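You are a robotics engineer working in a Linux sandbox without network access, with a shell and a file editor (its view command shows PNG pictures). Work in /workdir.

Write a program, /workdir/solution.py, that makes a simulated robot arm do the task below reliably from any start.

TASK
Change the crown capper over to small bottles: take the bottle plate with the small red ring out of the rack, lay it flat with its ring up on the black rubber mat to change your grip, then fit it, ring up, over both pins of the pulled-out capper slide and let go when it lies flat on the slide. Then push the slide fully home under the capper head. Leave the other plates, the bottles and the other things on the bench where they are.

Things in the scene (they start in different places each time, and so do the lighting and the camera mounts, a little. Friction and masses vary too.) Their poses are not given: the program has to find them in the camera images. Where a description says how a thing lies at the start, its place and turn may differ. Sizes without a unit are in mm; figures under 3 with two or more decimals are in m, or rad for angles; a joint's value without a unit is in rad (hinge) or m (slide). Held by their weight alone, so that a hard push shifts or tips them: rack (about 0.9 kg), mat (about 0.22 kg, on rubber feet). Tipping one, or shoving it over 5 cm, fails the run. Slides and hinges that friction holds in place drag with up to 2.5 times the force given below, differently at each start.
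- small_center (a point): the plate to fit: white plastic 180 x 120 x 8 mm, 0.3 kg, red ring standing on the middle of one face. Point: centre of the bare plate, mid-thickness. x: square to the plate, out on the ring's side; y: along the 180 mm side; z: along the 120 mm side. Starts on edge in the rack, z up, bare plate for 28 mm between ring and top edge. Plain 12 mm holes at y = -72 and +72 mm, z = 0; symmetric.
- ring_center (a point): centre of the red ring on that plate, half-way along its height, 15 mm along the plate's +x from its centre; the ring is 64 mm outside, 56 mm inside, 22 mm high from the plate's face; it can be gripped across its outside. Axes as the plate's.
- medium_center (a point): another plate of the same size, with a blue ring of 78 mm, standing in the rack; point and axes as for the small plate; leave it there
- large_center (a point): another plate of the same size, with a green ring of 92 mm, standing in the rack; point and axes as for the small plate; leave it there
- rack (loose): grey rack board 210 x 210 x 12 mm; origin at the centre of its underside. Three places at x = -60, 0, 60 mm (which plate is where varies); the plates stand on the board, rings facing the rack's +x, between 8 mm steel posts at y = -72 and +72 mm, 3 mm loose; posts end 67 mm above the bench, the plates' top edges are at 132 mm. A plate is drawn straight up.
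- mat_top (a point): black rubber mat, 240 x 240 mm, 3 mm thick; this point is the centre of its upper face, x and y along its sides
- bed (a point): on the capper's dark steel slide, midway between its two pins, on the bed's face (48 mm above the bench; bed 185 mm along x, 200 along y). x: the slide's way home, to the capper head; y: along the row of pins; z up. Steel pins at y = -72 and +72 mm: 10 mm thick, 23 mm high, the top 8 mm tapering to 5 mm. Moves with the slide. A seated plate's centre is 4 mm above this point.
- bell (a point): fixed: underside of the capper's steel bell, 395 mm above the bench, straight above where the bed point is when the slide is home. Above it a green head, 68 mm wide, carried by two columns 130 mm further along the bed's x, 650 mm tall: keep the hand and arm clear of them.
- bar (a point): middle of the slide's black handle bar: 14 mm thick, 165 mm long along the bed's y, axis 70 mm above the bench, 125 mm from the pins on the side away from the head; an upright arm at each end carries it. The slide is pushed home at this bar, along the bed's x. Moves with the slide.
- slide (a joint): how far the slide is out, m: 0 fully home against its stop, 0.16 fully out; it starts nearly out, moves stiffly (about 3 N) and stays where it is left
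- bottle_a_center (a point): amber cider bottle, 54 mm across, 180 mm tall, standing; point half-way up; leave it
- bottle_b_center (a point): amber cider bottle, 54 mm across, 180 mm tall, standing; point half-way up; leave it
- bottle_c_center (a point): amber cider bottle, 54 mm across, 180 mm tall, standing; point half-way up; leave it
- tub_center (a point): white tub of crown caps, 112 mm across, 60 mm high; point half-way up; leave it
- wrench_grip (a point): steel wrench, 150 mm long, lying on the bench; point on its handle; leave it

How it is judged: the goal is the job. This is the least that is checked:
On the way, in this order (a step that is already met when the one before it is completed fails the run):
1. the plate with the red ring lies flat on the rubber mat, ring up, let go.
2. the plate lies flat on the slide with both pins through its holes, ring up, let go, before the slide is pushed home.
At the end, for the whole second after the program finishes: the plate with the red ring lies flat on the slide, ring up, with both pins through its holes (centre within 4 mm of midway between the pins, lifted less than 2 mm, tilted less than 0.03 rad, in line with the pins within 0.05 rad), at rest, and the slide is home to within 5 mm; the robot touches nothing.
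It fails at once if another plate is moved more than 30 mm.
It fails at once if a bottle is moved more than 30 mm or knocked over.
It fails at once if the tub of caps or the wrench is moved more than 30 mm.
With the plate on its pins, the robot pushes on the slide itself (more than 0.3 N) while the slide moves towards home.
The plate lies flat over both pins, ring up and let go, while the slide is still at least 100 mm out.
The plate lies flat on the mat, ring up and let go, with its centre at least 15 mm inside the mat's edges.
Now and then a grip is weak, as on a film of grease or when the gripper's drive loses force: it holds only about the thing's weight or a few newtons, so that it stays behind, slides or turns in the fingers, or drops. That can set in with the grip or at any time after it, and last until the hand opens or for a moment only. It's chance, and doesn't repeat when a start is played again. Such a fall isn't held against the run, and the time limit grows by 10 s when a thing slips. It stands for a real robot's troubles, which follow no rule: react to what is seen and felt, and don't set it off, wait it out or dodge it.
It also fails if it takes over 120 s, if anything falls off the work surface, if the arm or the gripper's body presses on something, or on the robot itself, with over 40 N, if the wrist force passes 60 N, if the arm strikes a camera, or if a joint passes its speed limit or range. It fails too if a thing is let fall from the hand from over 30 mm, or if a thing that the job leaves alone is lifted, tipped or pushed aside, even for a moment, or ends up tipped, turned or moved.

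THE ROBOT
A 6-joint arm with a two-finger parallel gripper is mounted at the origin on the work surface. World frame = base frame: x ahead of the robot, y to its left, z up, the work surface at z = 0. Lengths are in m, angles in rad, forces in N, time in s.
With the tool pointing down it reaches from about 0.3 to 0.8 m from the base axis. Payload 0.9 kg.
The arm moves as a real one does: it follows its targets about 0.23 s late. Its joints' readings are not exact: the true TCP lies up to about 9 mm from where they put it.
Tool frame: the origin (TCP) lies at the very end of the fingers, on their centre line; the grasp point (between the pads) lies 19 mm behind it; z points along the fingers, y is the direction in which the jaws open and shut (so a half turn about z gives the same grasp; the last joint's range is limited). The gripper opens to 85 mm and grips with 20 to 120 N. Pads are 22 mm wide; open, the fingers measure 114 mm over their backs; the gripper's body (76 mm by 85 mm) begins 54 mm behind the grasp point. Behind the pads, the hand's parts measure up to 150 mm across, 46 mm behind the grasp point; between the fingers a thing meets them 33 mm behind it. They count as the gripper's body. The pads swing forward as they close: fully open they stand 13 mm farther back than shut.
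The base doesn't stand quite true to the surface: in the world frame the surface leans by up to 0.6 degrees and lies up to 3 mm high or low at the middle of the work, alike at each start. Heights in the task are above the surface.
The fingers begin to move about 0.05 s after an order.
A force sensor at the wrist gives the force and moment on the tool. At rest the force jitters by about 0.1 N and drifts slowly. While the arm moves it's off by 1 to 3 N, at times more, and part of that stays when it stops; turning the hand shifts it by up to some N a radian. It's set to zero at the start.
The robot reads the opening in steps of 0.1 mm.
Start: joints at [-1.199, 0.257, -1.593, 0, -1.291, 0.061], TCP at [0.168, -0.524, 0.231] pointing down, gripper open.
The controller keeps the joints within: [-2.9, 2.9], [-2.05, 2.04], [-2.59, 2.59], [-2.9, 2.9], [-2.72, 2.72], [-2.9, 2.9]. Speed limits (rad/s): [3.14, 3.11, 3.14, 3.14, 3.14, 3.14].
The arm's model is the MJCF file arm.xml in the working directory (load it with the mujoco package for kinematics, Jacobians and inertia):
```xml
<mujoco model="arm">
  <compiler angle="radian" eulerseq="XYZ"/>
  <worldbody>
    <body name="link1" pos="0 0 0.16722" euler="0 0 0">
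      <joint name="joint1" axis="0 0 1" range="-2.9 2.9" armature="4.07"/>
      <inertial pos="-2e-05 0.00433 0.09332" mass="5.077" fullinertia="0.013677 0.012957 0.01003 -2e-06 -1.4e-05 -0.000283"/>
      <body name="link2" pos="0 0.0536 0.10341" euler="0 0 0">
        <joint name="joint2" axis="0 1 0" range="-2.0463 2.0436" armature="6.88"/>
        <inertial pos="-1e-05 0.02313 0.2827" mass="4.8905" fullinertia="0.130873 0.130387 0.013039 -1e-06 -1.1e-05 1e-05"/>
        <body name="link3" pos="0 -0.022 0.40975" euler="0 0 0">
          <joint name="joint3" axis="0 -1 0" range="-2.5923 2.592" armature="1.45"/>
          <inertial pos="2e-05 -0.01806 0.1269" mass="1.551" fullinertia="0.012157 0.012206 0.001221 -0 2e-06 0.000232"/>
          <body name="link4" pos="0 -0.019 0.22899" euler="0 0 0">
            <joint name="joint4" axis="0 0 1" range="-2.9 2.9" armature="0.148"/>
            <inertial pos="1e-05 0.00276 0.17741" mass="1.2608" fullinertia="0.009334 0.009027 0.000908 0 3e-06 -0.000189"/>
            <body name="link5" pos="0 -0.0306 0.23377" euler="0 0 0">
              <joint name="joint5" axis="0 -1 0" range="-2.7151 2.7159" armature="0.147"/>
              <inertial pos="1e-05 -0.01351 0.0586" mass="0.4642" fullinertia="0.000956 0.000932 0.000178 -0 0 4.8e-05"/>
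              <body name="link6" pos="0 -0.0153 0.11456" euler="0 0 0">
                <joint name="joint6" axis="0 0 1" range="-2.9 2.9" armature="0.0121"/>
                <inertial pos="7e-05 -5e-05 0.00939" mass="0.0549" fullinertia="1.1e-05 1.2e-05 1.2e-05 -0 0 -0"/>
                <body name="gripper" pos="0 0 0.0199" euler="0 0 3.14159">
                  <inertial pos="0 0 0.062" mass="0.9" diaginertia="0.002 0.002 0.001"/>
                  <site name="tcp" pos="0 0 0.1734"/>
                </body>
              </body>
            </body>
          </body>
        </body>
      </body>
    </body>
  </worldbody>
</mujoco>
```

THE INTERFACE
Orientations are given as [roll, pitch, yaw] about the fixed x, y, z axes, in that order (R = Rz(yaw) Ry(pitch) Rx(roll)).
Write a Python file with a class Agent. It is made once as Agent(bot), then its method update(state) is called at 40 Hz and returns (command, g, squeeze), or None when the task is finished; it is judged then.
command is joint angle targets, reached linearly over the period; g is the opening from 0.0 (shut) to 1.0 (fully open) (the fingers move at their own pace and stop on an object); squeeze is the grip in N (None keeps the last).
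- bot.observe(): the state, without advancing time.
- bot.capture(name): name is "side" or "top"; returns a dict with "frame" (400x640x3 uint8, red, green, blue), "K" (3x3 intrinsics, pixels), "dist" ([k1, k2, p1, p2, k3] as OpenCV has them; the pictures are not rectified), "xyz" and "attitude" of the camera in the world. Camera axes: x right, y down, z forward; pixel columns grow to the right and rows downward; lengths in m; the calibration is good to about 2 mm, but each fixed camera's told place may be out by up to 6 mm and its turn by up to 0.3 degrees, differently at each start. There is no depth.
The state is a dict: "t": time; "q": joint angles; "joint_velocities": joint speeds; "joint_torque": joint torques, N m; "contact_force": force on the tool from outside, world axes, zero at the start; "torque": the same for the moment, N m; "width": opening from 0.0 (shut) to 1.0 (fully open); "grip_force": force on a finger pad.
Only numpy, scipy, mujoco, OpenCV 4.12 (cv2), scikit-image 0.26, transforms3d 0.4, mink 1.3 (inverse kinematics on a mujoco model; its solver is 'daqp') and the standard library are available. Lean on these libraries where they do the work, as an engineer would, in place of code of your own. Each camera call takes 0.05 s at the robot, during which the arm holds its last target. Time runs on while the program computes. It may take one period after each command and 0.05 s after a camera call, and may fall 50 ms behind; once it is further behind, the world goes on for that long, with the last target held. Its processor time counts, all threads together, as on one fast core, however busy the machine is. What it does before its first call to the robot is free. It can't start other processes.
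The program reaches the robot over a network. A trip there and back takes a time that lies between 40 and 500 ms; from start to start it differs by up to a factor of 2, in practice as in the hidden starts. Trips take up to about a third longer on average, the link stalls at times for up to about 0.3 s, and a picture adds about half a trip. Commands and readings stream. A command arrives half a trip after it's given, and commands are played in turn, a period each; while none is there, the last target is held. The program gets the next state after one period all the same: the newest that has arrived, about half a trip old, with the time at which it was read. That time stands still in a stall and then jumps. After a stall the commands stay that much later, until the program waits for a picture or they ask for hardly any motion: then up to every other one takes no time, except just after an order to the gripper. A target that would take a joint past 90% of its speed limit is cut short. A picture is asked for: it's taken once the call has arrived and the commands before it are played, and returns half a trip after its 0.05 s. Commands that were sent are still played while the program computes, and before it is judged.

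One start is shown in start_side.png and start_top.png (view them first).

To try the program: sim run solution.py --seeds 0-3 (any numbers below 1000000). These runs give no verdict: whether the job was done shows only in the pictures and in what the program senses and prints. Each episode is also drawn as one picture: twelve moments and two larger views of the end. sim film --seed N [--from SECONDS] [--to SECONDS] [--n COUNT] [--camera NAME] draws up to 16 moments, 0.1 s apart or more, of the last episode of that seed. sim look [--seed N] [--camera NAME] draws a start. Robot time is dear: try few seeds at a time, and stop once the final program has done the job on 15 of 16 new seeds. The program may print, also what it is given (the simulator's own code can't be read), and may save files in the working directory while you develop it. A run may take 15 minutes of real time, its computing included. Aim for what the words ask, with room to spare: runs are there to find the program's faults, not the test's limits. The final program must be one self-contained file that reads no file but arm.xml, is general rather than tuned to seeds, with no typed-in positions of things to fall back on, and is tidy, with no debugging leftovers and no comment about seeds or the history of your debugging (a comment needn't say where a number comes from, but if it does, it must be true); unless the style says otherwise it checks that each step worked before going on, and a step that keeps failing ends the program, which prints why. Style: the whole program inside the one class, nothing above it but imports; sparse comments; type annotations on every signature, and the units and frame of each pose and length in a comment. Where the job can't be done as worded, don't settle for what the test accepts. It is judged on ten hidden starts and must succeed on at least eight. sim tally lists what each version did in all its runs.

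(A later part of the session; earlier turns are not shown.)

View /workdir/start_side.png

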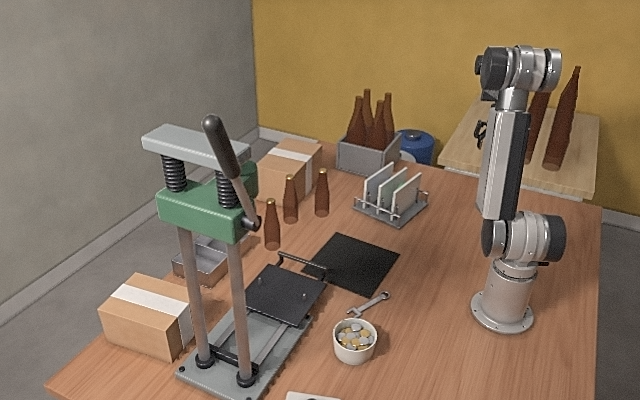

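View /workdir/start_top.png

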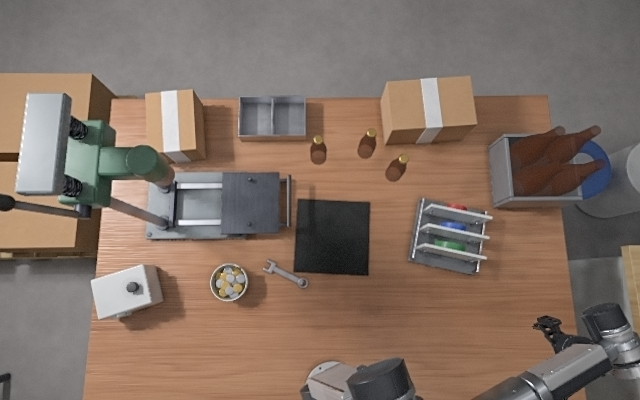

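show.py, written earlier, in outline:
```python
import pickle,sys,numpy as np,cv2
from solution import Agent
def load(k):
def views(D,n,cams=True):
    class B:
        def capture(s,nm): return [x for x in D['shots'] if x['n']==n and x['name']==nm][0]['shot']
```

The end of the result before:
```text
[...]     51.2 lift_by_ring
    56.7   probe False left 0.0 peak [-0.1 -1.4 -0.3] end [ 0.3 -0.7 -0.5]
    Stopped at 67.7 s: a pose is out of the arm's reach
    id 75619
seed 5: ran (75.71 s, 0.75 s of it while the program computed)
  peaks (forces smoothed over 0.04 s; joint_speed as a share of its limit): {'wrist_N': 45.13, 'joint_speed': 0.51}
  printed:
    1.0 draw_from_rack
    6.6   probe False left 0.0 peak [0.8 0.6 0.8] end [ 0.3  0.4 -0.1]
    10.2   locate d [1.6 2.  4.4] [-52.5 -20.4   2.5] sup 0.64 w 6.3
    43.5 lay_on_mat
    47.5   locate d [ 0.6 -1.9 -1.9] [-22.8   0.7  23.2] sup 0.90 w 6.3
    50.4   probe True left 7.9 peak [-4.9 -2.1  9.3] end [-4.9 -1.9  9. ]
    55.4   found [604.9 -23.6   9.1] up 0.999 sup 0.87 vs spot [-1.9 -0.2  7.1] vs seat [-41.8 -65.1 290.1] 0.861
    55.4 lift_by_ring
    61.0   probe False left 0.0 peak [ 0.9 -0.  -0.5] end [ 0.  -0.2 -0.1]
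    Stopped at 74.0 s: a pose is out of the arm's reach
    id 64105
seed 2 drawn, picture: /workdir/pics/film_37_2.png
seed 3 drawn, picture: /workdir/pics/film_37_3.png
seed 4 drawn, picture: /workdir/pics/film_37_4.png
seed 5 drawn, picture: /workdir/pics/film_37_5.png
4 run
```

```bash
cd /workdir; for k in 9757 75619 64105; do python show.py $k peak; done; python show.py 9757 log 55 59 4; echo; python show.py 79423 log 6 15.5 6
```

View /workdir/pics/film_37_2.png

```text
56.025 [-18.   -2.4  56.9]
57.3917 [-18.4   4.5  56.2]
61.8 [-17.4  -3.4  49.2]
55.02 [485.4 -55.3  15.8] [485.5 -54.4  18.2] [ 0.1 -1.5 -0.1] [-6.8 11.7  1.1] [85. 85.] 0.0
55.12 [485.4 -55.3  15.8] [485.4 -54.7  16.9] [ 0.4 -1.5 -0.5] [-6.9 10.8  1.1] [85. 85.] 0.0
55.23 [485.4 -55.3  15.8] [485.4 -55.   16.4] [ 0.4 -1.7 -0.3] [-6.9 11.3  0.8] [85. 85.] 0.0
55.32 [485.4 -55.3  15.8] [485.4 -55.1  16.2] [ 0.2 -1.9  0.2] [-7.6 10.7  1.1] [85.  82.1] 0.0
55.42 [485.4 -55.3  15.8] [485.4 -55.2  16. ] [ 0.4 -1.6  0. ] [-6.6 10.5  0.1] [85.  76.3] 0.0
55.51 [485.4 -55.3  15.8] [485.4 -55.3  15.9] [-0.  -1.7 -0.3] [-7.7 11.2  0.8] [85.  70.4] 0.0
55.63 [485.4 -55.3  15.8] [485.4 -55.3  15.9] [ 0.  -1.8 -0.2] [-7.2 11.4  0.5] [82.7 64.6] 0.0
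55.69 [485.4 -55.3  15.8] [485.4 -55.3  15.9] [ 0.  -1.6 -0.1] [-7.4 11.7  1.2] [79.4 58.8] 0.0
55.83 [485.4 -55.3  15.8] [485.2 -55.   15.7] [-2.2  1.3  2.1] [46.3 39.5 11.4] [71.1 52.9] 1.3
55.92 [485.4 -55.3  15.8] [485.1 -55.   15.7] [-1.   0.7  1.3] [31.4 31.   7.8] [66.4 50. ] 0.9
56.02 [485.4 -55.3  15.8] [485.1 -55.   16.2] [-18.   -2.4  56.9] [ 97.7 172.7  30.1] [61.7 50. ] 72.8
56.08 [485.4 -55.3  15.8] [485.1 -55.1  16.3] [-17.1  -0.9  50.1] [106.9 169.3  31.3] [61.6 50. ] 74.3
56.17 [485.4 -55.3  15.8] [485.1 -55.1  16.3] [-17.   -1.2  50.4] [107.4 169.8  32.6] [61.6 50. ] 74.2
56.29 [485.4 -55.3  20. ] [485.1 -55.1  16.3] [-17.1  -1.1  50.2] [107.2 169.7  32.2] [61.6 50. ] 74.2
56.39 [485.4 -55.3  31.1] [485.1 -55.1  16.3] [-16.8  -0.9  50.5] [107.2 170.   32. ] [61.6 50. ] 74.2
56.47 [485.4 -55.3  46.7] [485.1 -55.1  16.3] [-17.   -1.2  50.2] [107.1 169.4  31.8] [61.6 50. ] 74.2
56.60 [485.4 -55.3  64.3] [485.1 -55.1  16.3] [-16.3  -1.   49.7] [102.1 157.9  30.1] [61.6 50. ] 74.4
56.66 [485.4 -55.3  81.7] [485.1 -55.1  16.5] [-12.5  -2.2  36.8] [ 58.2 127.3  19. ] [61.5 50. ] 77.5
56.83 [485.4 -55.3  96.4] [482.8 -54.6  20.8] [ 0.5 -2.  -5.3] [-13.4  25.9   1.3] [60.9 50. ] 87.2
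56.93 [485.4 -55.3 106. ] [481.1 -54.7  31.3] [-0.8 -1.6 -5. ] [-13.6  28.9   2.1] [60.9 50. ] 87.2
57.02 [485.4 -55.3 108.4] [482.7 -55.1  45.7] [ 0.5 -2.3 -3.6] [-13.2  18.5   0.9] [60.9 50. ] 87.2
57.08 [485.4 -55.3 108.4] [483.4 -55.2  55.2] [ 0.1 -2.2 -4.3] [-14.1  20.3   1.3] [60.9 50. ] 87.2
57.20 [485.4 -55.3 108.4] [483.8 -55.5  73.4] [-0.6 -2.1 -2.1] [-11.7  20.9   1.5] [60.9 50. ] 87.2
57.32 [485.4 -55.3 108.4] [484.1 -55.8  88.1] [-0.7 -0.4 -3.8] [-11.8  22.4   0.9] [60.9 50. ] 87.2
57.41 [485.4 -55.3 108.4] [484.8 -56.1  96.9] [-0.1 -2.2 -3.9] [-12.1  20.4   0.7] [60.9 50. ] 87.2
57.53 [485.4 -55.3 108.4] [485.  -56.2 103.4] [ 0.3 -2.2 -4. ] [-13.3  20.4   0.7] [60.9 50. ] 87.2
57.61 [485.4 -55.3 108.4] [485.  -55.9 105.2] [ 0.3 -1.4 -3.8] [-12.1  21.3   1.4] [60.9 50. ] 87.2
57.73 [485.8 -53.6 107.1] [485.  -55.6 106.7] [ 0.3 -2.  -3.6] [-12.6  21.8   1.3] [60.9 50. ] 87.2
57.83 [486.9 -49.2 103.7] [485.1 -55.4 107.4] [ 0.2 -1.8 -3.8] [-13.5  21.7   1.4] [60.9 50. ] 87.2
57.92 [488.5 -42.6  98.7] [485.2 -55.3 107.8] [ 0.5 -2.  -3.6] [-13.   22.    1.3] [60.9 50. ] 87.2
58.03 [490.5 -34.7  92.6] [485.3 -55.2 108.1] [ 0.  -1.6 -4.3] [-12.5  23.1   1.1] [60.9 50. ] 87.2
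58.12 [492.7 -26.   85.9] [485.9 -55.1 108.8] [-0.5 -2.  -3.7] [-18.4  24.7  -0.5] [60.9 50. ] 87.2
58.23 [494.9 -17.4  79.3] [487.3 -52.5 108.6] [-0.3 -1.4 -2.2] [-14.5  20.3  -0.2] [60.9 50. ] 87.2
58.32 [496.8  -9.4  73.2] [488.4 -48.6 105.8] [ 0.2 -2.5 -3.7] [-14.9  20.7   0.8] [60.9 50. ] 87.2
58.41 [498.5  -2.9  68.1] [489.5 -44.1 102. ] [-0.2 -1.6 -4.4] [-18.4  20.2  -0.2] [60.9 50. ] 87.2
58.49 [499.6   1.6  64.7] [490.6 -39.5  98.4] [ 0.2 -1.2 -3.3] [-19.3  18.7   0.3] [60.9 50. ] 87.2
58.55 [500.    3.2  63.5] [491.7 -35.7  95.6] [ 0.1 -1.4 -2.7] [-19.3  17.4  -0.1] [60.9 50. ] 87.2
58.73 [500.    3.2  63.5] [495.3 -22.1  85. ] [ 0.6 -1.5 -5.1] [-22.1  11.9   0.3] [60.9 50. ] 87.2
58.81 [500.    3.2  63.5] [496.8 -16.5  80.5] [ 1.5  0.4 -4.6] [-21.4   8.7   0.6] [60.9 50. ] 87.2
58.93 [500.    3.2  63.5] [498.7  -8.5  74.2] [ 0.5 -0.6 -3.2] [-22.6   5.2   0.4] [60.9 50. ] 87.2
58.99 [500.    3.2  63.5] [499.5  -5.5  71.8] [ 1.1 -1.4 -4. ] [-23.7   3.1   0.3] [60.9 50. ] 87.2

6.00 [ 543.  -361.7  109.2] [ 543.  -361.5  111.1] [-0.4 -0.7 -0.1] [1.3 0.1 0.9] [32. 32.] 0.0
6.15 [ 543.  -361.7  109.2] [ 543.1 -361.5  109.9] [-0.2 -0.2  0. ] [2.2 0.2 0.3] [32. 32.] 0.0
6.28 [ 543.  -361.7  109.2] [ 543.1 -361.5  109.5] [-0.1 -0.7 -0.1] [ 2.7 -0.2  1.2] [32.  27.2] 0.0
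6.42 [ 543.  -361.7  109.2] [ 543.1 -361.5  109.3] [ 0.  -0.9 -0.1] [ 1.9 -0.1  1.4] [32. 20.] 0.0
6.56 [ 543.  -361.7  109.2] [ 543.1 -361.5  109.2] [-0.1 -0.9 -0.1] [ 2.3 -0.   1.7] [32. 14.] 0.0
6.75 [ 543.  -361.7  109.2] [ 543.1 -361.5  109.2] [-0.1 -0.8 -0.1] [2.1 1.  1.6] [22.8 14. ] 0.0
6.90 [ 543.  -361.7  109.2] [ 543.  -361.5  109.2] [-3.1 -0.4  1.8] [ 4.8 42.5  1.6] [17.3 14. ] 0.9
7.06 [ 543.  -361.7  109.2] [ 542.7 -361.6  109.1] [-5.3  0.4  5.6] [ 23.4 101.5   1.9] [14. 14.] 2.8
7.19 [ 542.3 -361.6  109.2] [ 542.8 -361.6  109.1] [-5.2  0.2  5.6] [ 24.5 101.6   2.4] [14. 14.] 2.8
7.34 [ 542.3 -361.6  109.2] [ 542.8 -361.6  109.1] [-5.7  0.3  5.4] [ 24.1 101.2   1.9] [14. 14.] 2.8
7.49 [ 542.3 -361.6  109.2] [ 542.8 -361.6  109.1] [-5.5  0.3  5.7] [ 25.  100.9   2.1] [14. 14.] 2.8
7.59 [ 542.3 -361.6  109.2] [ 542.7 -361.6  109.1] [-5.2  0.1  6.1] [20.  98.   2.2] [14. 14.] 2.7
7.75 [ 542.3 -361.6  109.2] [ 542.4 -361.4  108.7] [-3.  -1.5  2.1] [-10.4  51.    2.5] [14. 14.] 1.4
7.94 [ 542.3 -361.6  109.2] [ 542.3 -361.2  108.5] [-2.3 -1.1  2. ] [-0.9 38.6  2.6] [14. 14.] 1.1
8.11 [ 542.3 -361.6  109.2] [ 542.3 -361.3  108.5] [-2.4 -0.7  2.3] [ 1.7 40.7  2.1] [14.   9.4] 1.1
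8.23 [ 542.3 -361.6  109.2] [ 542.3 -361.3  108.4] [-2.6 -0.6  2.5] [ 4.  42.9  2. ] [14.   2.3] 1.2
8.39 [ 542.3 -361.6  109.2] [ 542.2 -361.4  108.4] [-4.3  1.   2.8] [34.1 75.9  1. ] [13.6  0. ] 2.0
8.53 [ 542.3 -361.6  109.2] [ 541.7 -361.6  108.3] [-7.   0.9 10.5] [ 42.6 185.3  13.8] [8.2 0. ] 28.1
8.68 [ 542.3 -361.6  109.2] [ 541.3 -361.7  108.5] [-7.8 -1.2  8.6] [ -1.4 181.8  25. ] [6.3 0. ] 79.6
8.84 [ 541.8 -361.6  109.2] [ 541.3 -361.7  108.2] [-3.9 -1.1  1.6] [ 5.1 89.1 13.5] [7.6 0. ] 21.1
9.01 [ 541.8 -361.6  109.2] [ 541.3 -361.7  108.2] [-4.3 -0.4  1.7] [15.9 96.6 12.6] [7.6 0. ] 20.4
9.14 [ 541.8 -361.6  109.2] [ 541.3 -361.7  108.2] [-4.3 -1.   1.6] [ 11.5 100.6  12.6] [7.6 0. ] 20.4
9.23 [ 541.8 -361.6  109.2] [ 541.3 -361.7  108. ] [-4.5 -1.   1.8] [  7.9 101.2  12.7] [7.6 0. ] 20.4
9.43 [ 541.8 -361.6  109.2] [ 541.4 -361.5  108.1] [-4.2 -1.3 -1.2] [-1.1 92.4 12.6] [7.6 0. ] 20.0
9.57 [ 541.8 -361.6  109.2] [ 541.6 -361.4  108.5] [-4.  -0.9 -1.3] [ 8.1 88.7 11.9] [7.6 0. ] 19.7
9.75 [ 541.4 -361.6  109.2] [ 541.6 -361.4  108.8] [-4.5 -0.6 -1. ] [11.2 98.1 10.8] [7.6 0. ] 19.6
9.88 [ 541.4 -361.6  109.2] [ 541.6 -361.5  108.9] [-4.6 -0.4 -1.4] [10.9 99.5 10.5] [7.6 0. ] 19.6
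10.06 [ 541.4 -361.6  109.2] [ 541.7 -361.5  109.1] [-4.2 -0.6 -1.1] [10.5 91.9 10.3] [7.6 0. ] 19.4
10.20 [ 541.4 -361.6  109.2] [ 541.7 -361.5  109.4] [-4.7 -0.6 -1.4] [10.7 99.9  9.9] [7.6 0. ] 19.4
10.35 [ 541.4 -361.6  109.2] [ 541.7 -361.5  109.5] [-3.8 -1.1 -1. ] [ 0.4 79.6  9.3] [7.6 0. ] 19.2
10.50 [ 541.  -361.5  109.2] [ 541.7 -361.5  109.5] [-3.6 -1.3 -0.5] [-2.7 80.3  9.3] [7.6 0. ] 19.2
10.65 [ 541.  -361.5  109.2] [ 541.7 -361.5  109.4] [-3.6 -1.4  0.1] [-3.7 79.   9.3] [7.6 0. ] 19.9
10.74 [ 541.  -361.5  109.2] [ 541.7 -361.5  109.4] [-3.7 -1.3  0.4] [-4.5 79.9  9.2] [7.6 0. ] 19.9
10.94 [ 541.  -361.5  109.2] [ 541.7 -361.5  109.4] [-3.1 -0.8  1.7] [ 9.1 69.7  9.9] [7.6 0. ] 20.0
11.07 [ 541.  -361.5  109.2] [ 541.5 -361.5  109.4] [-2.6 -1.   1. ] [ 7.4 56.5 10.7] [7.6 0. ] 19.9
11.25 [ 541.  -361.5  109.2] [ 541.4 -361.5  109.3] [-2.1 -0.5  1.2] [ 8.9 47.4 10.7] [7.6 0. ] 19.9
11.41 [ 541.  -361.5  110.8] [ 541.3 -361.5  109.3] [-1.9 -0.6  1.9] [10.7 43.9  9.5] [7.6 0. ] 19.9
11.54 [ 541.  -361.5  125.9] [ 541.3 -361.5  109.3] [-1.7 -0.7  1.8] [ 9.1 39.7  9.7] [7.6 0. ] 19.9
11.64 [ 541.  -361.5  134.2] [ 541.2 -361.5  109.3] [-1.7 -0.4  1.7] [ 8.6 37.5 10. ] [7.6 0. ] 19.9
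11.82 [ 541.  -361.5  134.2] [ 541.2 -361.5  109.4] [-1.8 -1.1 -1.5] [ 6.9 40.6 10.9] [7.5 0. ] 19.8
12.00 [ 541.  -361.5  134.2] [ 539.5 -360.6  116. ] [-0.2 -1.2 -1.5] [ 3.1 -5.9  1.8] [7.5 0. ] 19.8
12.08 [ 541.  -361.5  134.2] [ 540.1 -361.   122.9] [-0.3  0.  -1.7] [2.8 3.4 1.1] [7.3 0. ] 19.8
12.30 [ 541.  -361.5  134.2] [ 541.1 -361.7  132.2] [-0.2 -1.   0.6] [-0.2  0.7  1. ] [0.1 0. ] 0.0
12.90 [ 541.  -361.5  133.8] [ 540.9 -361.6  134.1] [-0.5 -0.8 -0.1] [ 2.  -0.8  2.1] [0. 0.] 0.0
13.04 [ 541.  -361.5  131.6] [ 540.9 -361.6  134.1] [-0.4 -0.9 -0.1] [ 2.1 -0.4  1.8] [0. 0.] 0.0
13.14 [ 541.  -361.5  129.4] [ 540.9 -361.6  134.1] [-0.4 -0.9 -0.1] [ 2.1 -0.3  1.8] [0. 0.] 0.0
13.31 [ 541.  -361.5  127.2] [ 540.9 -361.6  134.1] [-0.5 -1.  -0.1] [ 2.8 -0.6  1.6] [0. 0.] 0.0
13.47 [ 541.  -361.5  125. ] [ 540.9 -361.6  134.1] [-0.3 -1.  -0.1] [ 2.3 -0.4  1.4] [0. 0.] 0.0
13.63 [ 541.  -361.5  122.8] [ 541.7 -362.1  134.1] [ 0.2 -0.8 -0. ] [ 1.8 -0.6  0.7] [0. 0.] 0.0
13.77 [ 541.  -361.5  120.6] [ 542.5 -362.5  133.5] [ 0.  -0.6 -0.4] [ 2.  -1.3  0.5] [0. 0.] 0.0
13.90 [ 542.1 -362.3  131. ] [ 542.2 -362.3  130.9] [ 0.2  2.1 19.4] [59.3  2.5  0.3] [0. 0.] 9.6
14.09 [ 542.1 -362.3  131. ] [ 543.1 -362.7  130.9] [ 0.4  6.3 25. ] [139.1  -0.8  -0.1] [0. 0.] 12.5
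14.22 [ 542.1 -362.3  131. ] [ 543.9 -363.2  130.8] [ 0.3  8.4 32.7] [174.9  -6.1   0.3] [-0.  0.] 16.4
14.39 [ 542.1 -362.3  131. ] [ 544.3 -363.4  130.8] [ 0.3  9.1 35.4] [187.4  -9.6   0.3] [-0.  0.] 17.7
14.52 [ 542.1 -362.3  131. ] [ 544.  -363.3  130.9] [ 0.   4.8 25.7] [105.4  -1.4   0.4] [0. 0.] 13.0
14.61 [ 542.1 -362.3  131. ] [ 543.8 -363.2  130.9] [-0.1  2.3 22.3] [52.6  4.4  0.6] [ 0. 10.] 11.1
14.84 [ 542.1 -362.3  131. ] [ 543.5 -363.1  130.9] [-0.5 -0.2 18.3] [11.3  7.6  0.9] [ 0. 30.] 9.3
14.93 [ 542.1 -362.3  131. ] [ 543.4 -363.1  130.9] [-0.3 -0.2 18.1] [8.6 7.9 0.9] [ 0. 30.] 9.2
15.14 [ 542.1 -362.3  131. ] [ 543.7 -363.2  131.2] [ 7.8 -1.4  8.7] [ -14.3 -133.9    2.4] [17.6 30. ] 3.8
15.29 [ 542.1 -362.3  131. ] [ 543.2 -363.   130.9] [-0.6 -0.6  0.3] [ 1.8 -0.2 -0.2] [30. 30.] 0.0
15.41 [ 542.1 -362.3  131. ] [ 542.6 -362.7  130.6] [ 0.  -0.6  0.4] [ 3.   0.8 -0. ] [30. 30.] 0.0
```

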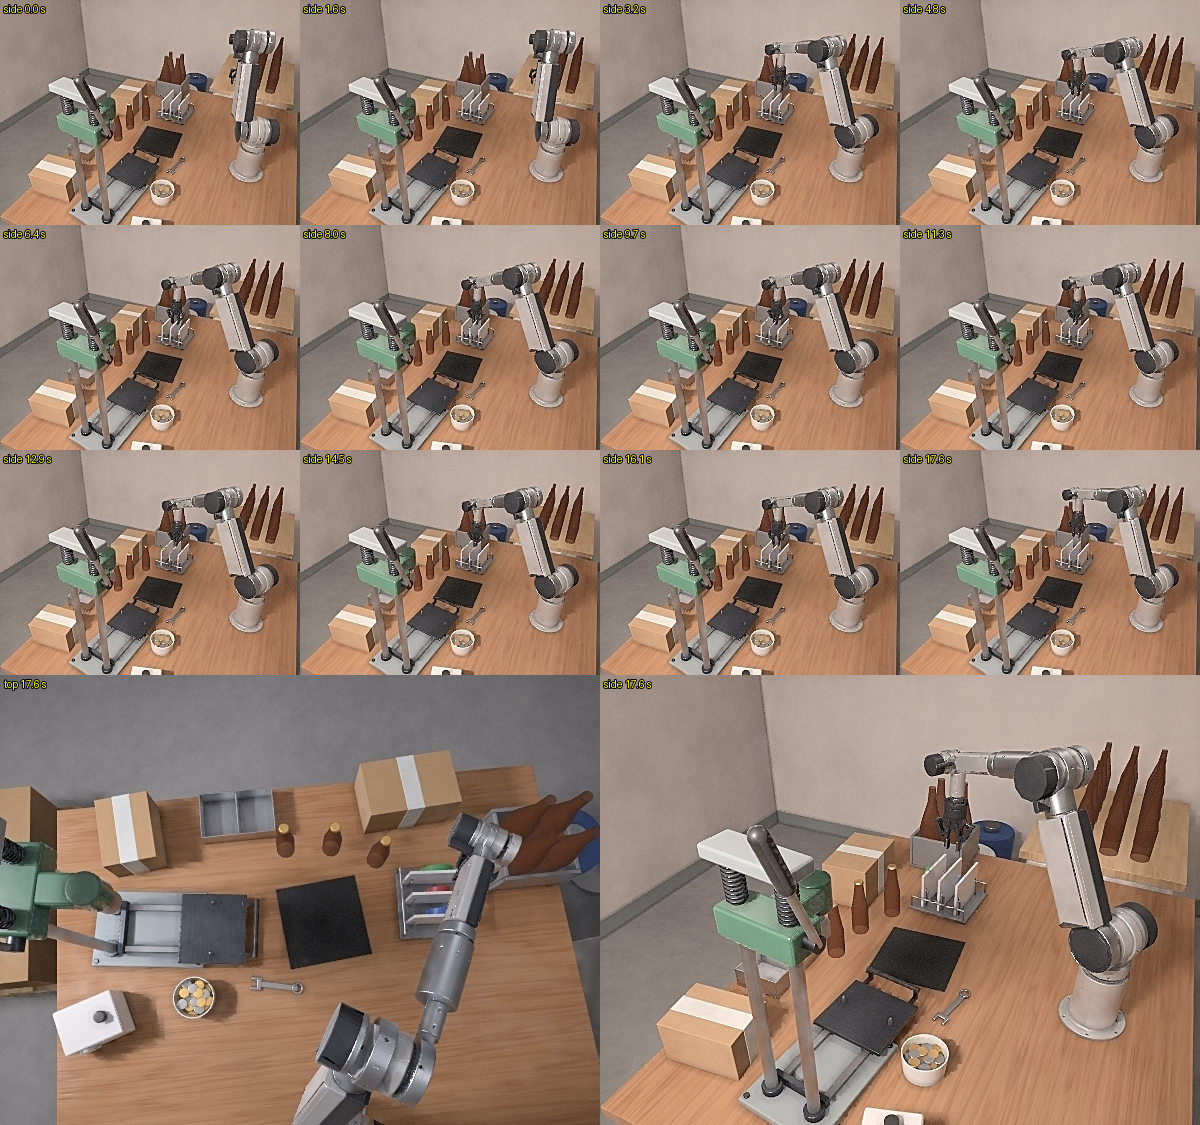

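```bash
cd /workdir; cat > calfit.py <<'E'
from show import *
import mujoco
from scipy.spatial.transform import Rotation as R
from scipy.optimize import approx_fprime
np.set_printoptions(precision=2,suppress=True,linewidth=200)
m=mujoco.MjModel.from_xml_path('arm.xml'); dd=mujoco.MjData(m)
pose=Agent.pose; inv=np.linalg.inv
def fkw(q,off,comp):
    dd.qpos[:]=q; mujoco.mj_forward(m,dd); dd.qpos[:]=q+off-comp*dd.qfrc_bias; mujoco.mj_kinematics(m,dd)
    T=np.eye(4); T[:3,:3]=dd.site_xmat[0].reshape(3,3); T[:3,3]=dd.site_xpos[0]; return T
SE=[]
for k in sys.argv[2:]:
    D=load(k); a,v0=views(D,1); S=dict(a=a,looks=[],G={},D=D)
    plates,red=a.find_rack(v0[0])
    plates,_=a.fit(v0,3*[a.PLATE],plates,3*[(0.005, 0.005, 0.0007, 0.002, 0.01, 0.03)],(3,2,1.2))
    S['static']=[(a.MAT,a.mat),(a.BED,a.bed)]+[(a.PLATE,p) for p in plates]; S['v0']=v0
    S['told']={x['name']:pose(x['shot']['xyz'],R.from_euler('xyz',x['shot']['attitude']).as_rotvec()) for x in D['shots']}
    for n in sorted({x['n'] for x in D['shots'] if x['ph'] in('calA','calB')}):
        b,vs=views(D,n); ph=[x for x in D['shots'] if x['n']==n][0]['ph']
        if ph=='calA': g=a.edge_grasp(.023)
        else:
            tip=(pose((0,0,.012),(0,-a.RING_LEAN,0))@pose((.002,0,-a.tip_setback(.064)),(np.pi,0,0)))
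            c=[inv(a.FLAT.T@tip@pose(rotvec=(0,0,t))) for t in (0,np.pi)]; g=max(c,key=lambda g:(b.target@g)[2,0])
        P=b.locate(vs,b.target@g,(.005,.006,.006,.05,.03,.03))
        if P is None: print('miss',k,n); continue
        S['looks'].append(dict(q=b.q,vs=vs,ph=ph,P=P,g=inv(b.target)@P))
    for ph in ('calA','calB'):
        L=[l['g'] for l in S['looks'] if l['ph']==ph]; G=L[2].copy(); S['G'][ph]=G
    S['G']['calA']=a.edge_grasp(.023)
    SE.append(S)
COMP=float(sys.argv[1])
gs=np.r_[6*[.01],COMP*np.array([1e-9,2e-4,4e-4,1e-3,1e-3,1e-9])+1e-12,.004,.008,.008,.3,.002]
ss=np.r_[2*([.003]*3+[.0025]*3),[.0005,.01,.01,.05,.008,.008],[.01,.01,.01,.05,.05,.05],2*[.01,.01,1e-5,1e-5,1e-5,.05],3*[.005,.005,1e-5,1e-5,.01,.03]]
B0=a.bench.copy()
def flat(T):
    T=T.copy(); yaw=np.arctan2(T[1,0],T[0,0]); T[:3,:3]=pose(rotvec=(0,0,yaw))[:3,:3]; return T
for S in SE:
    st=[]
    for (sh,T),z in zip(S['static'],[.003,.048,.072,.072,.072]): T=flat(T); T[2,3]=z; st.append((sh,T))
    S['static']=st
def model(S,xg,xs):
    g=xg*gs; d=[pose(u[:3],u[3:]) for u in (xs*ss).reshape(-1,6)]
    Bn=pose((0,0,g[12]),(g[13],g[14],0)); W=inv(Bn)
    cams={n:W@S['told'][n]@d[i] for i,n in enumerate(('top','side'))}; out=[]
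    for (sh,T),dl in zip(S['static'],d[4:]):
        for v in S['v0']: out.append((dict(v,pose=cams[v['name']]),sh,T@dl))
    for l in S['looks']:
        P=W@fkw(l['q'],g[:6],g[6:12])@S['G'][l['ph']]@d[2+(l['ph']=='calB')]
        for v in l['vs']: out.append((dict(v,pose=cams[v['name']]),Agent.PLATE,P))
    return out
def err(S,xg,xs):
    g=xg*gs; o=[]
    for (v,sh,T),(p,at,nr,w) in zip(model(S,xg,xs),S['E']):
        if sh is Agent.BED: p=p.copy(); p[p[:,2]<-.005,2]-=g[16]
        o.append(np.sum((Agent.project(v,Agent.apply(T,p))-at)*nr,1)+g[15]*(1 if sh is Agent.PLATE else -1))
    return np.concatenate(o)
ng,ns=len(gs),len(ss); x=np.zeros(ng+ns*len(SE)); x[:6]=Agent.JOINT_OFFSETS/gs[:6]; x[12:15]=np.r_[Agent.BENCH_XYZ[2],Agent.BENCH_ROTVEC[:2]]/gs[12:15]
for it,sp in enumerate([3,2,1,.5,.4,.4,.3,.3]):
    H=np.eye(len(x)); b=x.copy(); rms=[]
    for i,S in enumerate(SE):
        idx=np.r_[np.arange(ng),ng+i*ns+np.arange(ns)]; a=S['a']
        if it==0:
            S['E']=[a.edges(v,sh,T,1.5) for sh,T in S['static'] for v in S['v0']]+[a.edges(v,a.PLATE,l['P'],1.5) for l in S['looks'] for v in l['vs']]
        elif it>=4: S['E']=[a.edges(v,sh,T,1.2) for v,sh,T in model(S,x[:ng],x[idx[ng:]])]
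        f=lambda y:err(S,y[:ng],y[ng:]); e=f(x[idx]); J=approx_fprime(x[idx],f,1e-4)
        w0=np.concatenate([E[3] for E in S['E']]); w=(w0/.6)**2/(1+(e/sp)**2)
        H[np.ix_(idx,idx)]+=J.T*w@J; b[idx]+=J.T*w@e; rms.append(np.median(abs(e[w0>.3]))*1.48)
    x-=np.linalg.solve(H,b)
print('rms',np.array(rms)); sd=np.sqrt(np.diag(inv(H)))[:ng]*gs; g=x[:ng]*gs
print('off mrad',g[:6]*1e3,sd[:6]*1e3); print('comp',g[6:12]*1e3,sd[6:12]*1e3); print('bench',g[12:15]*1e3,sd[12:15]*1e3,'bias',g[15],'thick+',g[16]*1e3)
W=inv(pose((0,0,g[12]),(g[13],g[14],0)))
for i,S in enumerate(SE):
    xs=x[ng+i*ns:ng+(i+1)*ns]; u=xs*ss*1e3; print('cam',u[:12],'gA',u[12:18])
    M=model(S,x[:ng],xs); a=S['a']
    print(' survey err (mm) mat,bed,rack',[(M[2*j][2]-T)[:3,3]*1e3 for j,T in ((0,a.mat),(1,a.bed),(3,a.rack))])
    for j in range(10,len(M),2):
        (P,),_=a.fit([M[j][0],M[j+1][0]],[a.PLATE],[M[j][2]],[(.004,.004,.004,.03,.03,.03)],(2,1.2)); 
        if i==0: print('   ',(P-M[j][2])[:3,3]*1e3,R.from_matrix(P[:3,:3]@M[j][2][:3,:3].T).as_rotvec()*1e3)
P,L=pickle.load(open('d/exp1_39161.pkl','rb')); T=W@fkw(P[-1]['q'],g[:6],g[6:12]); print('touch z',T[2,3]*1e3-20+4.7, 'tcp err',(fkw(P[-1]['q'],g[:6],g[6:12])-fkw(P[-1]['q'],0,0))[:3,3]*1e3)
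E
python calfit.py 0 9757 75619 64105; python calfit.py 1 9757 75619 64105
```

```text
rms [0.18 0.18 0.19]
off mrad [-9.1   1.1  -6.65  4.12  1.22 -4.  ] [1.   1.94 1.46 0.55 1.24 4.24]
comp [ 0. -0.  0. -0.  0.  0.] [0. 0. 0. 0. 0. 0.]
bench [ 1.13 -7.38  3.47] [1.29 1.25 2.1 ] bias 0.18023131299907588 thick+ -0.7635894890605212
cam [-0.42  2.74  1.25  1.4  -2.02  1.59  0.88 -2.73  3.11 -4.31 -0.72  1.09] gA [-0.2   9.87 -1.61  1.18  7.3   1.01]
 survey err (mm) mat,bed,rack [array([-2.2 ,  1.79, -0.11]), array([-3.01,  0.66,  0.8 ]), array([-8.69, 12.96, -0.08])]
    [-0.43  0.64  0.86] [-3.1   8.83 -9.28]
    [-0.62  1.39  0.92] [ -2.55   5.84 -23.41]
    [-0.11  0.4  -0.26] [-11.53   7.42  -7.38]
    [-0.82  1.4   0.37] [-0.45  0.21  8.84]
    [ 0.22 -0.86 -1.76] [ 2.08 -2.49  7.07]
    [ 0.12 -0.01 -0.82] [ -7.31   1.33 -13.2 ]
    [ 0.13 -0.32 -0.39] [-4.75 -4.39  4.4 ]
    [0.19 0.49 0.16] [-8.13 -9.27  5.65]
    [-0.01  0.78  0.45] [-10.45  -7.27  10.32]
    [ 0.07 -0.05 -0.26] [ -1.23 -12.2    1.05]
    [-0.68  0.7   1.04] [-14.07  -7.31   2.24]
    [ 1.52 -1.14 -1.03] [-12.74   7.48 -10.85]
    [ 1.02 -0.33 -0.81] [-7.14 -0.72 -1.06]
cam [ 1.11 -2.2  -2.92  1.77 -0.39 -3.47 -1.76 -2.55 -4.33  2.62  2.66  2.23] gA [ 0.28  6.2  -1.3   3.76 -6.25  0.33]
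 survey err (mm) mat,bed,rack [array([2.23, 2.17, 0.85]), array([1.81, 1.51, 0.7 ]), array([ 2.53,  2.15, -0.  ])]
cam [ 0.44 -0.66 -0.55  0.48  0.73 -2.56 -0.51 -0.21 -2.47  1.34  1.89  0.95] gA [-0.17  7.36 -2.    0.83  6.65  0.91]
 survey err (mm) mat,bed,rack [array([-1.67,  1.98,  1.05]), array([-1.93,  0.91,  0.49]), array([-1.05,  2.47, -0.11])]
touch z 1.5065953935636651 tcp err [-5.09 -1.61 -2.55]
rms [0.19 0.18 0.19]
off mrad [-9.08  1.24 -5.84  3.83  2.15 -3.97] [1.03 2.74 1.65 0.64 1.87 4.25]
comp [ 0.   -0.01  0.11  0.45  0.41  0.  ] [0.   0.08 0.13 0.71 0.69 0.  ]
bench [ 0.41 -7.43  3.3 ] [1.45 1.25 2.1 ] bias 0.18434535136093502 thick+ -0.7229814755291832
cam [-0.36  2.82  1.83  1.43 -2.04  1.65  0.9  -2.25  3.32 -4.32 -0.77  1.16] gA [-0.16  9.86 -1.96  1.46  7.05  1.  ]
 survey err (mm) mat,bed,rack [array([-2.13,  1.77, -0.11]), array([-2.9 ,  0.64,  0.8 ]), array([-8.64, 12.93, -0.08])]
    [-0.42  0.58  0.79] [-3.36  9.2  -9.15]
    [-0.58  1.37  0.94] [ -2.67   6.85 -23.37]
    [-0.09  0.4  -0.33] [-11.65   7.88  -7.33]
    [-0.79  1.45  0.37] [-0.29  1.32  8.28]
    [ 0.25 -0.92 -1.83] [ 1.43 -2.65  7.09]
    [ 0.16 -0.01 -0.88] [ -7.56   1.93 -13.19]
    [ 0.17 -0.32 -0.35] [-4.48 -4.87  4.46]
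    [0.19 0.51 0.26] [-7.91 -9.85  5.91]
    [-0.02  0.82  0.51] [-9.78 -7.51 10.53]
    [-0.01 -0.03 -0.28] [  0.15 -13.55   1.17]
    [-0.7   0.72  1.  ] [-14.07  -7.13   2.47]
    [ 1.5  -1.12 -0.96] [-13.12   6.93 -10.32]
    [ 1.07 -0.34 -0.82] [-7.6  -0.45 -0.88]
cam [ 1.21 -2.01 -2.36  1.87 -0.46 -3.41 -1.73 -2.1  -4.07  2.58  2.59  2.27] gA [ 0.33  6.21 -1.69  4.04 -6.3   0.36]
 survey err (mm) mat,bed,rack [array([2.3 , 2.18, 0.85]), array([1.89, 1.52, 0.7 ]), array([ 2.6 ,  2.12, -0.  ])]
cam [ 0.48 -0.56 -0.02  0.5   0.69 -2.5  -0.49  0.27 -2.3   1.32  1.85  1.02] gA [-0.13  7.38 -2.38  1.06  6.45  1.12]
 survey err (mm) mat,bed,rack [array([-1.62,  2.01,  1.05]), array([-1.85,  0.93,  0.49]), array([-1.01,  2.46, -0.11])]
touch z 2.096258961969167 tcp err [-4.94 -1.66 -2.61]
```

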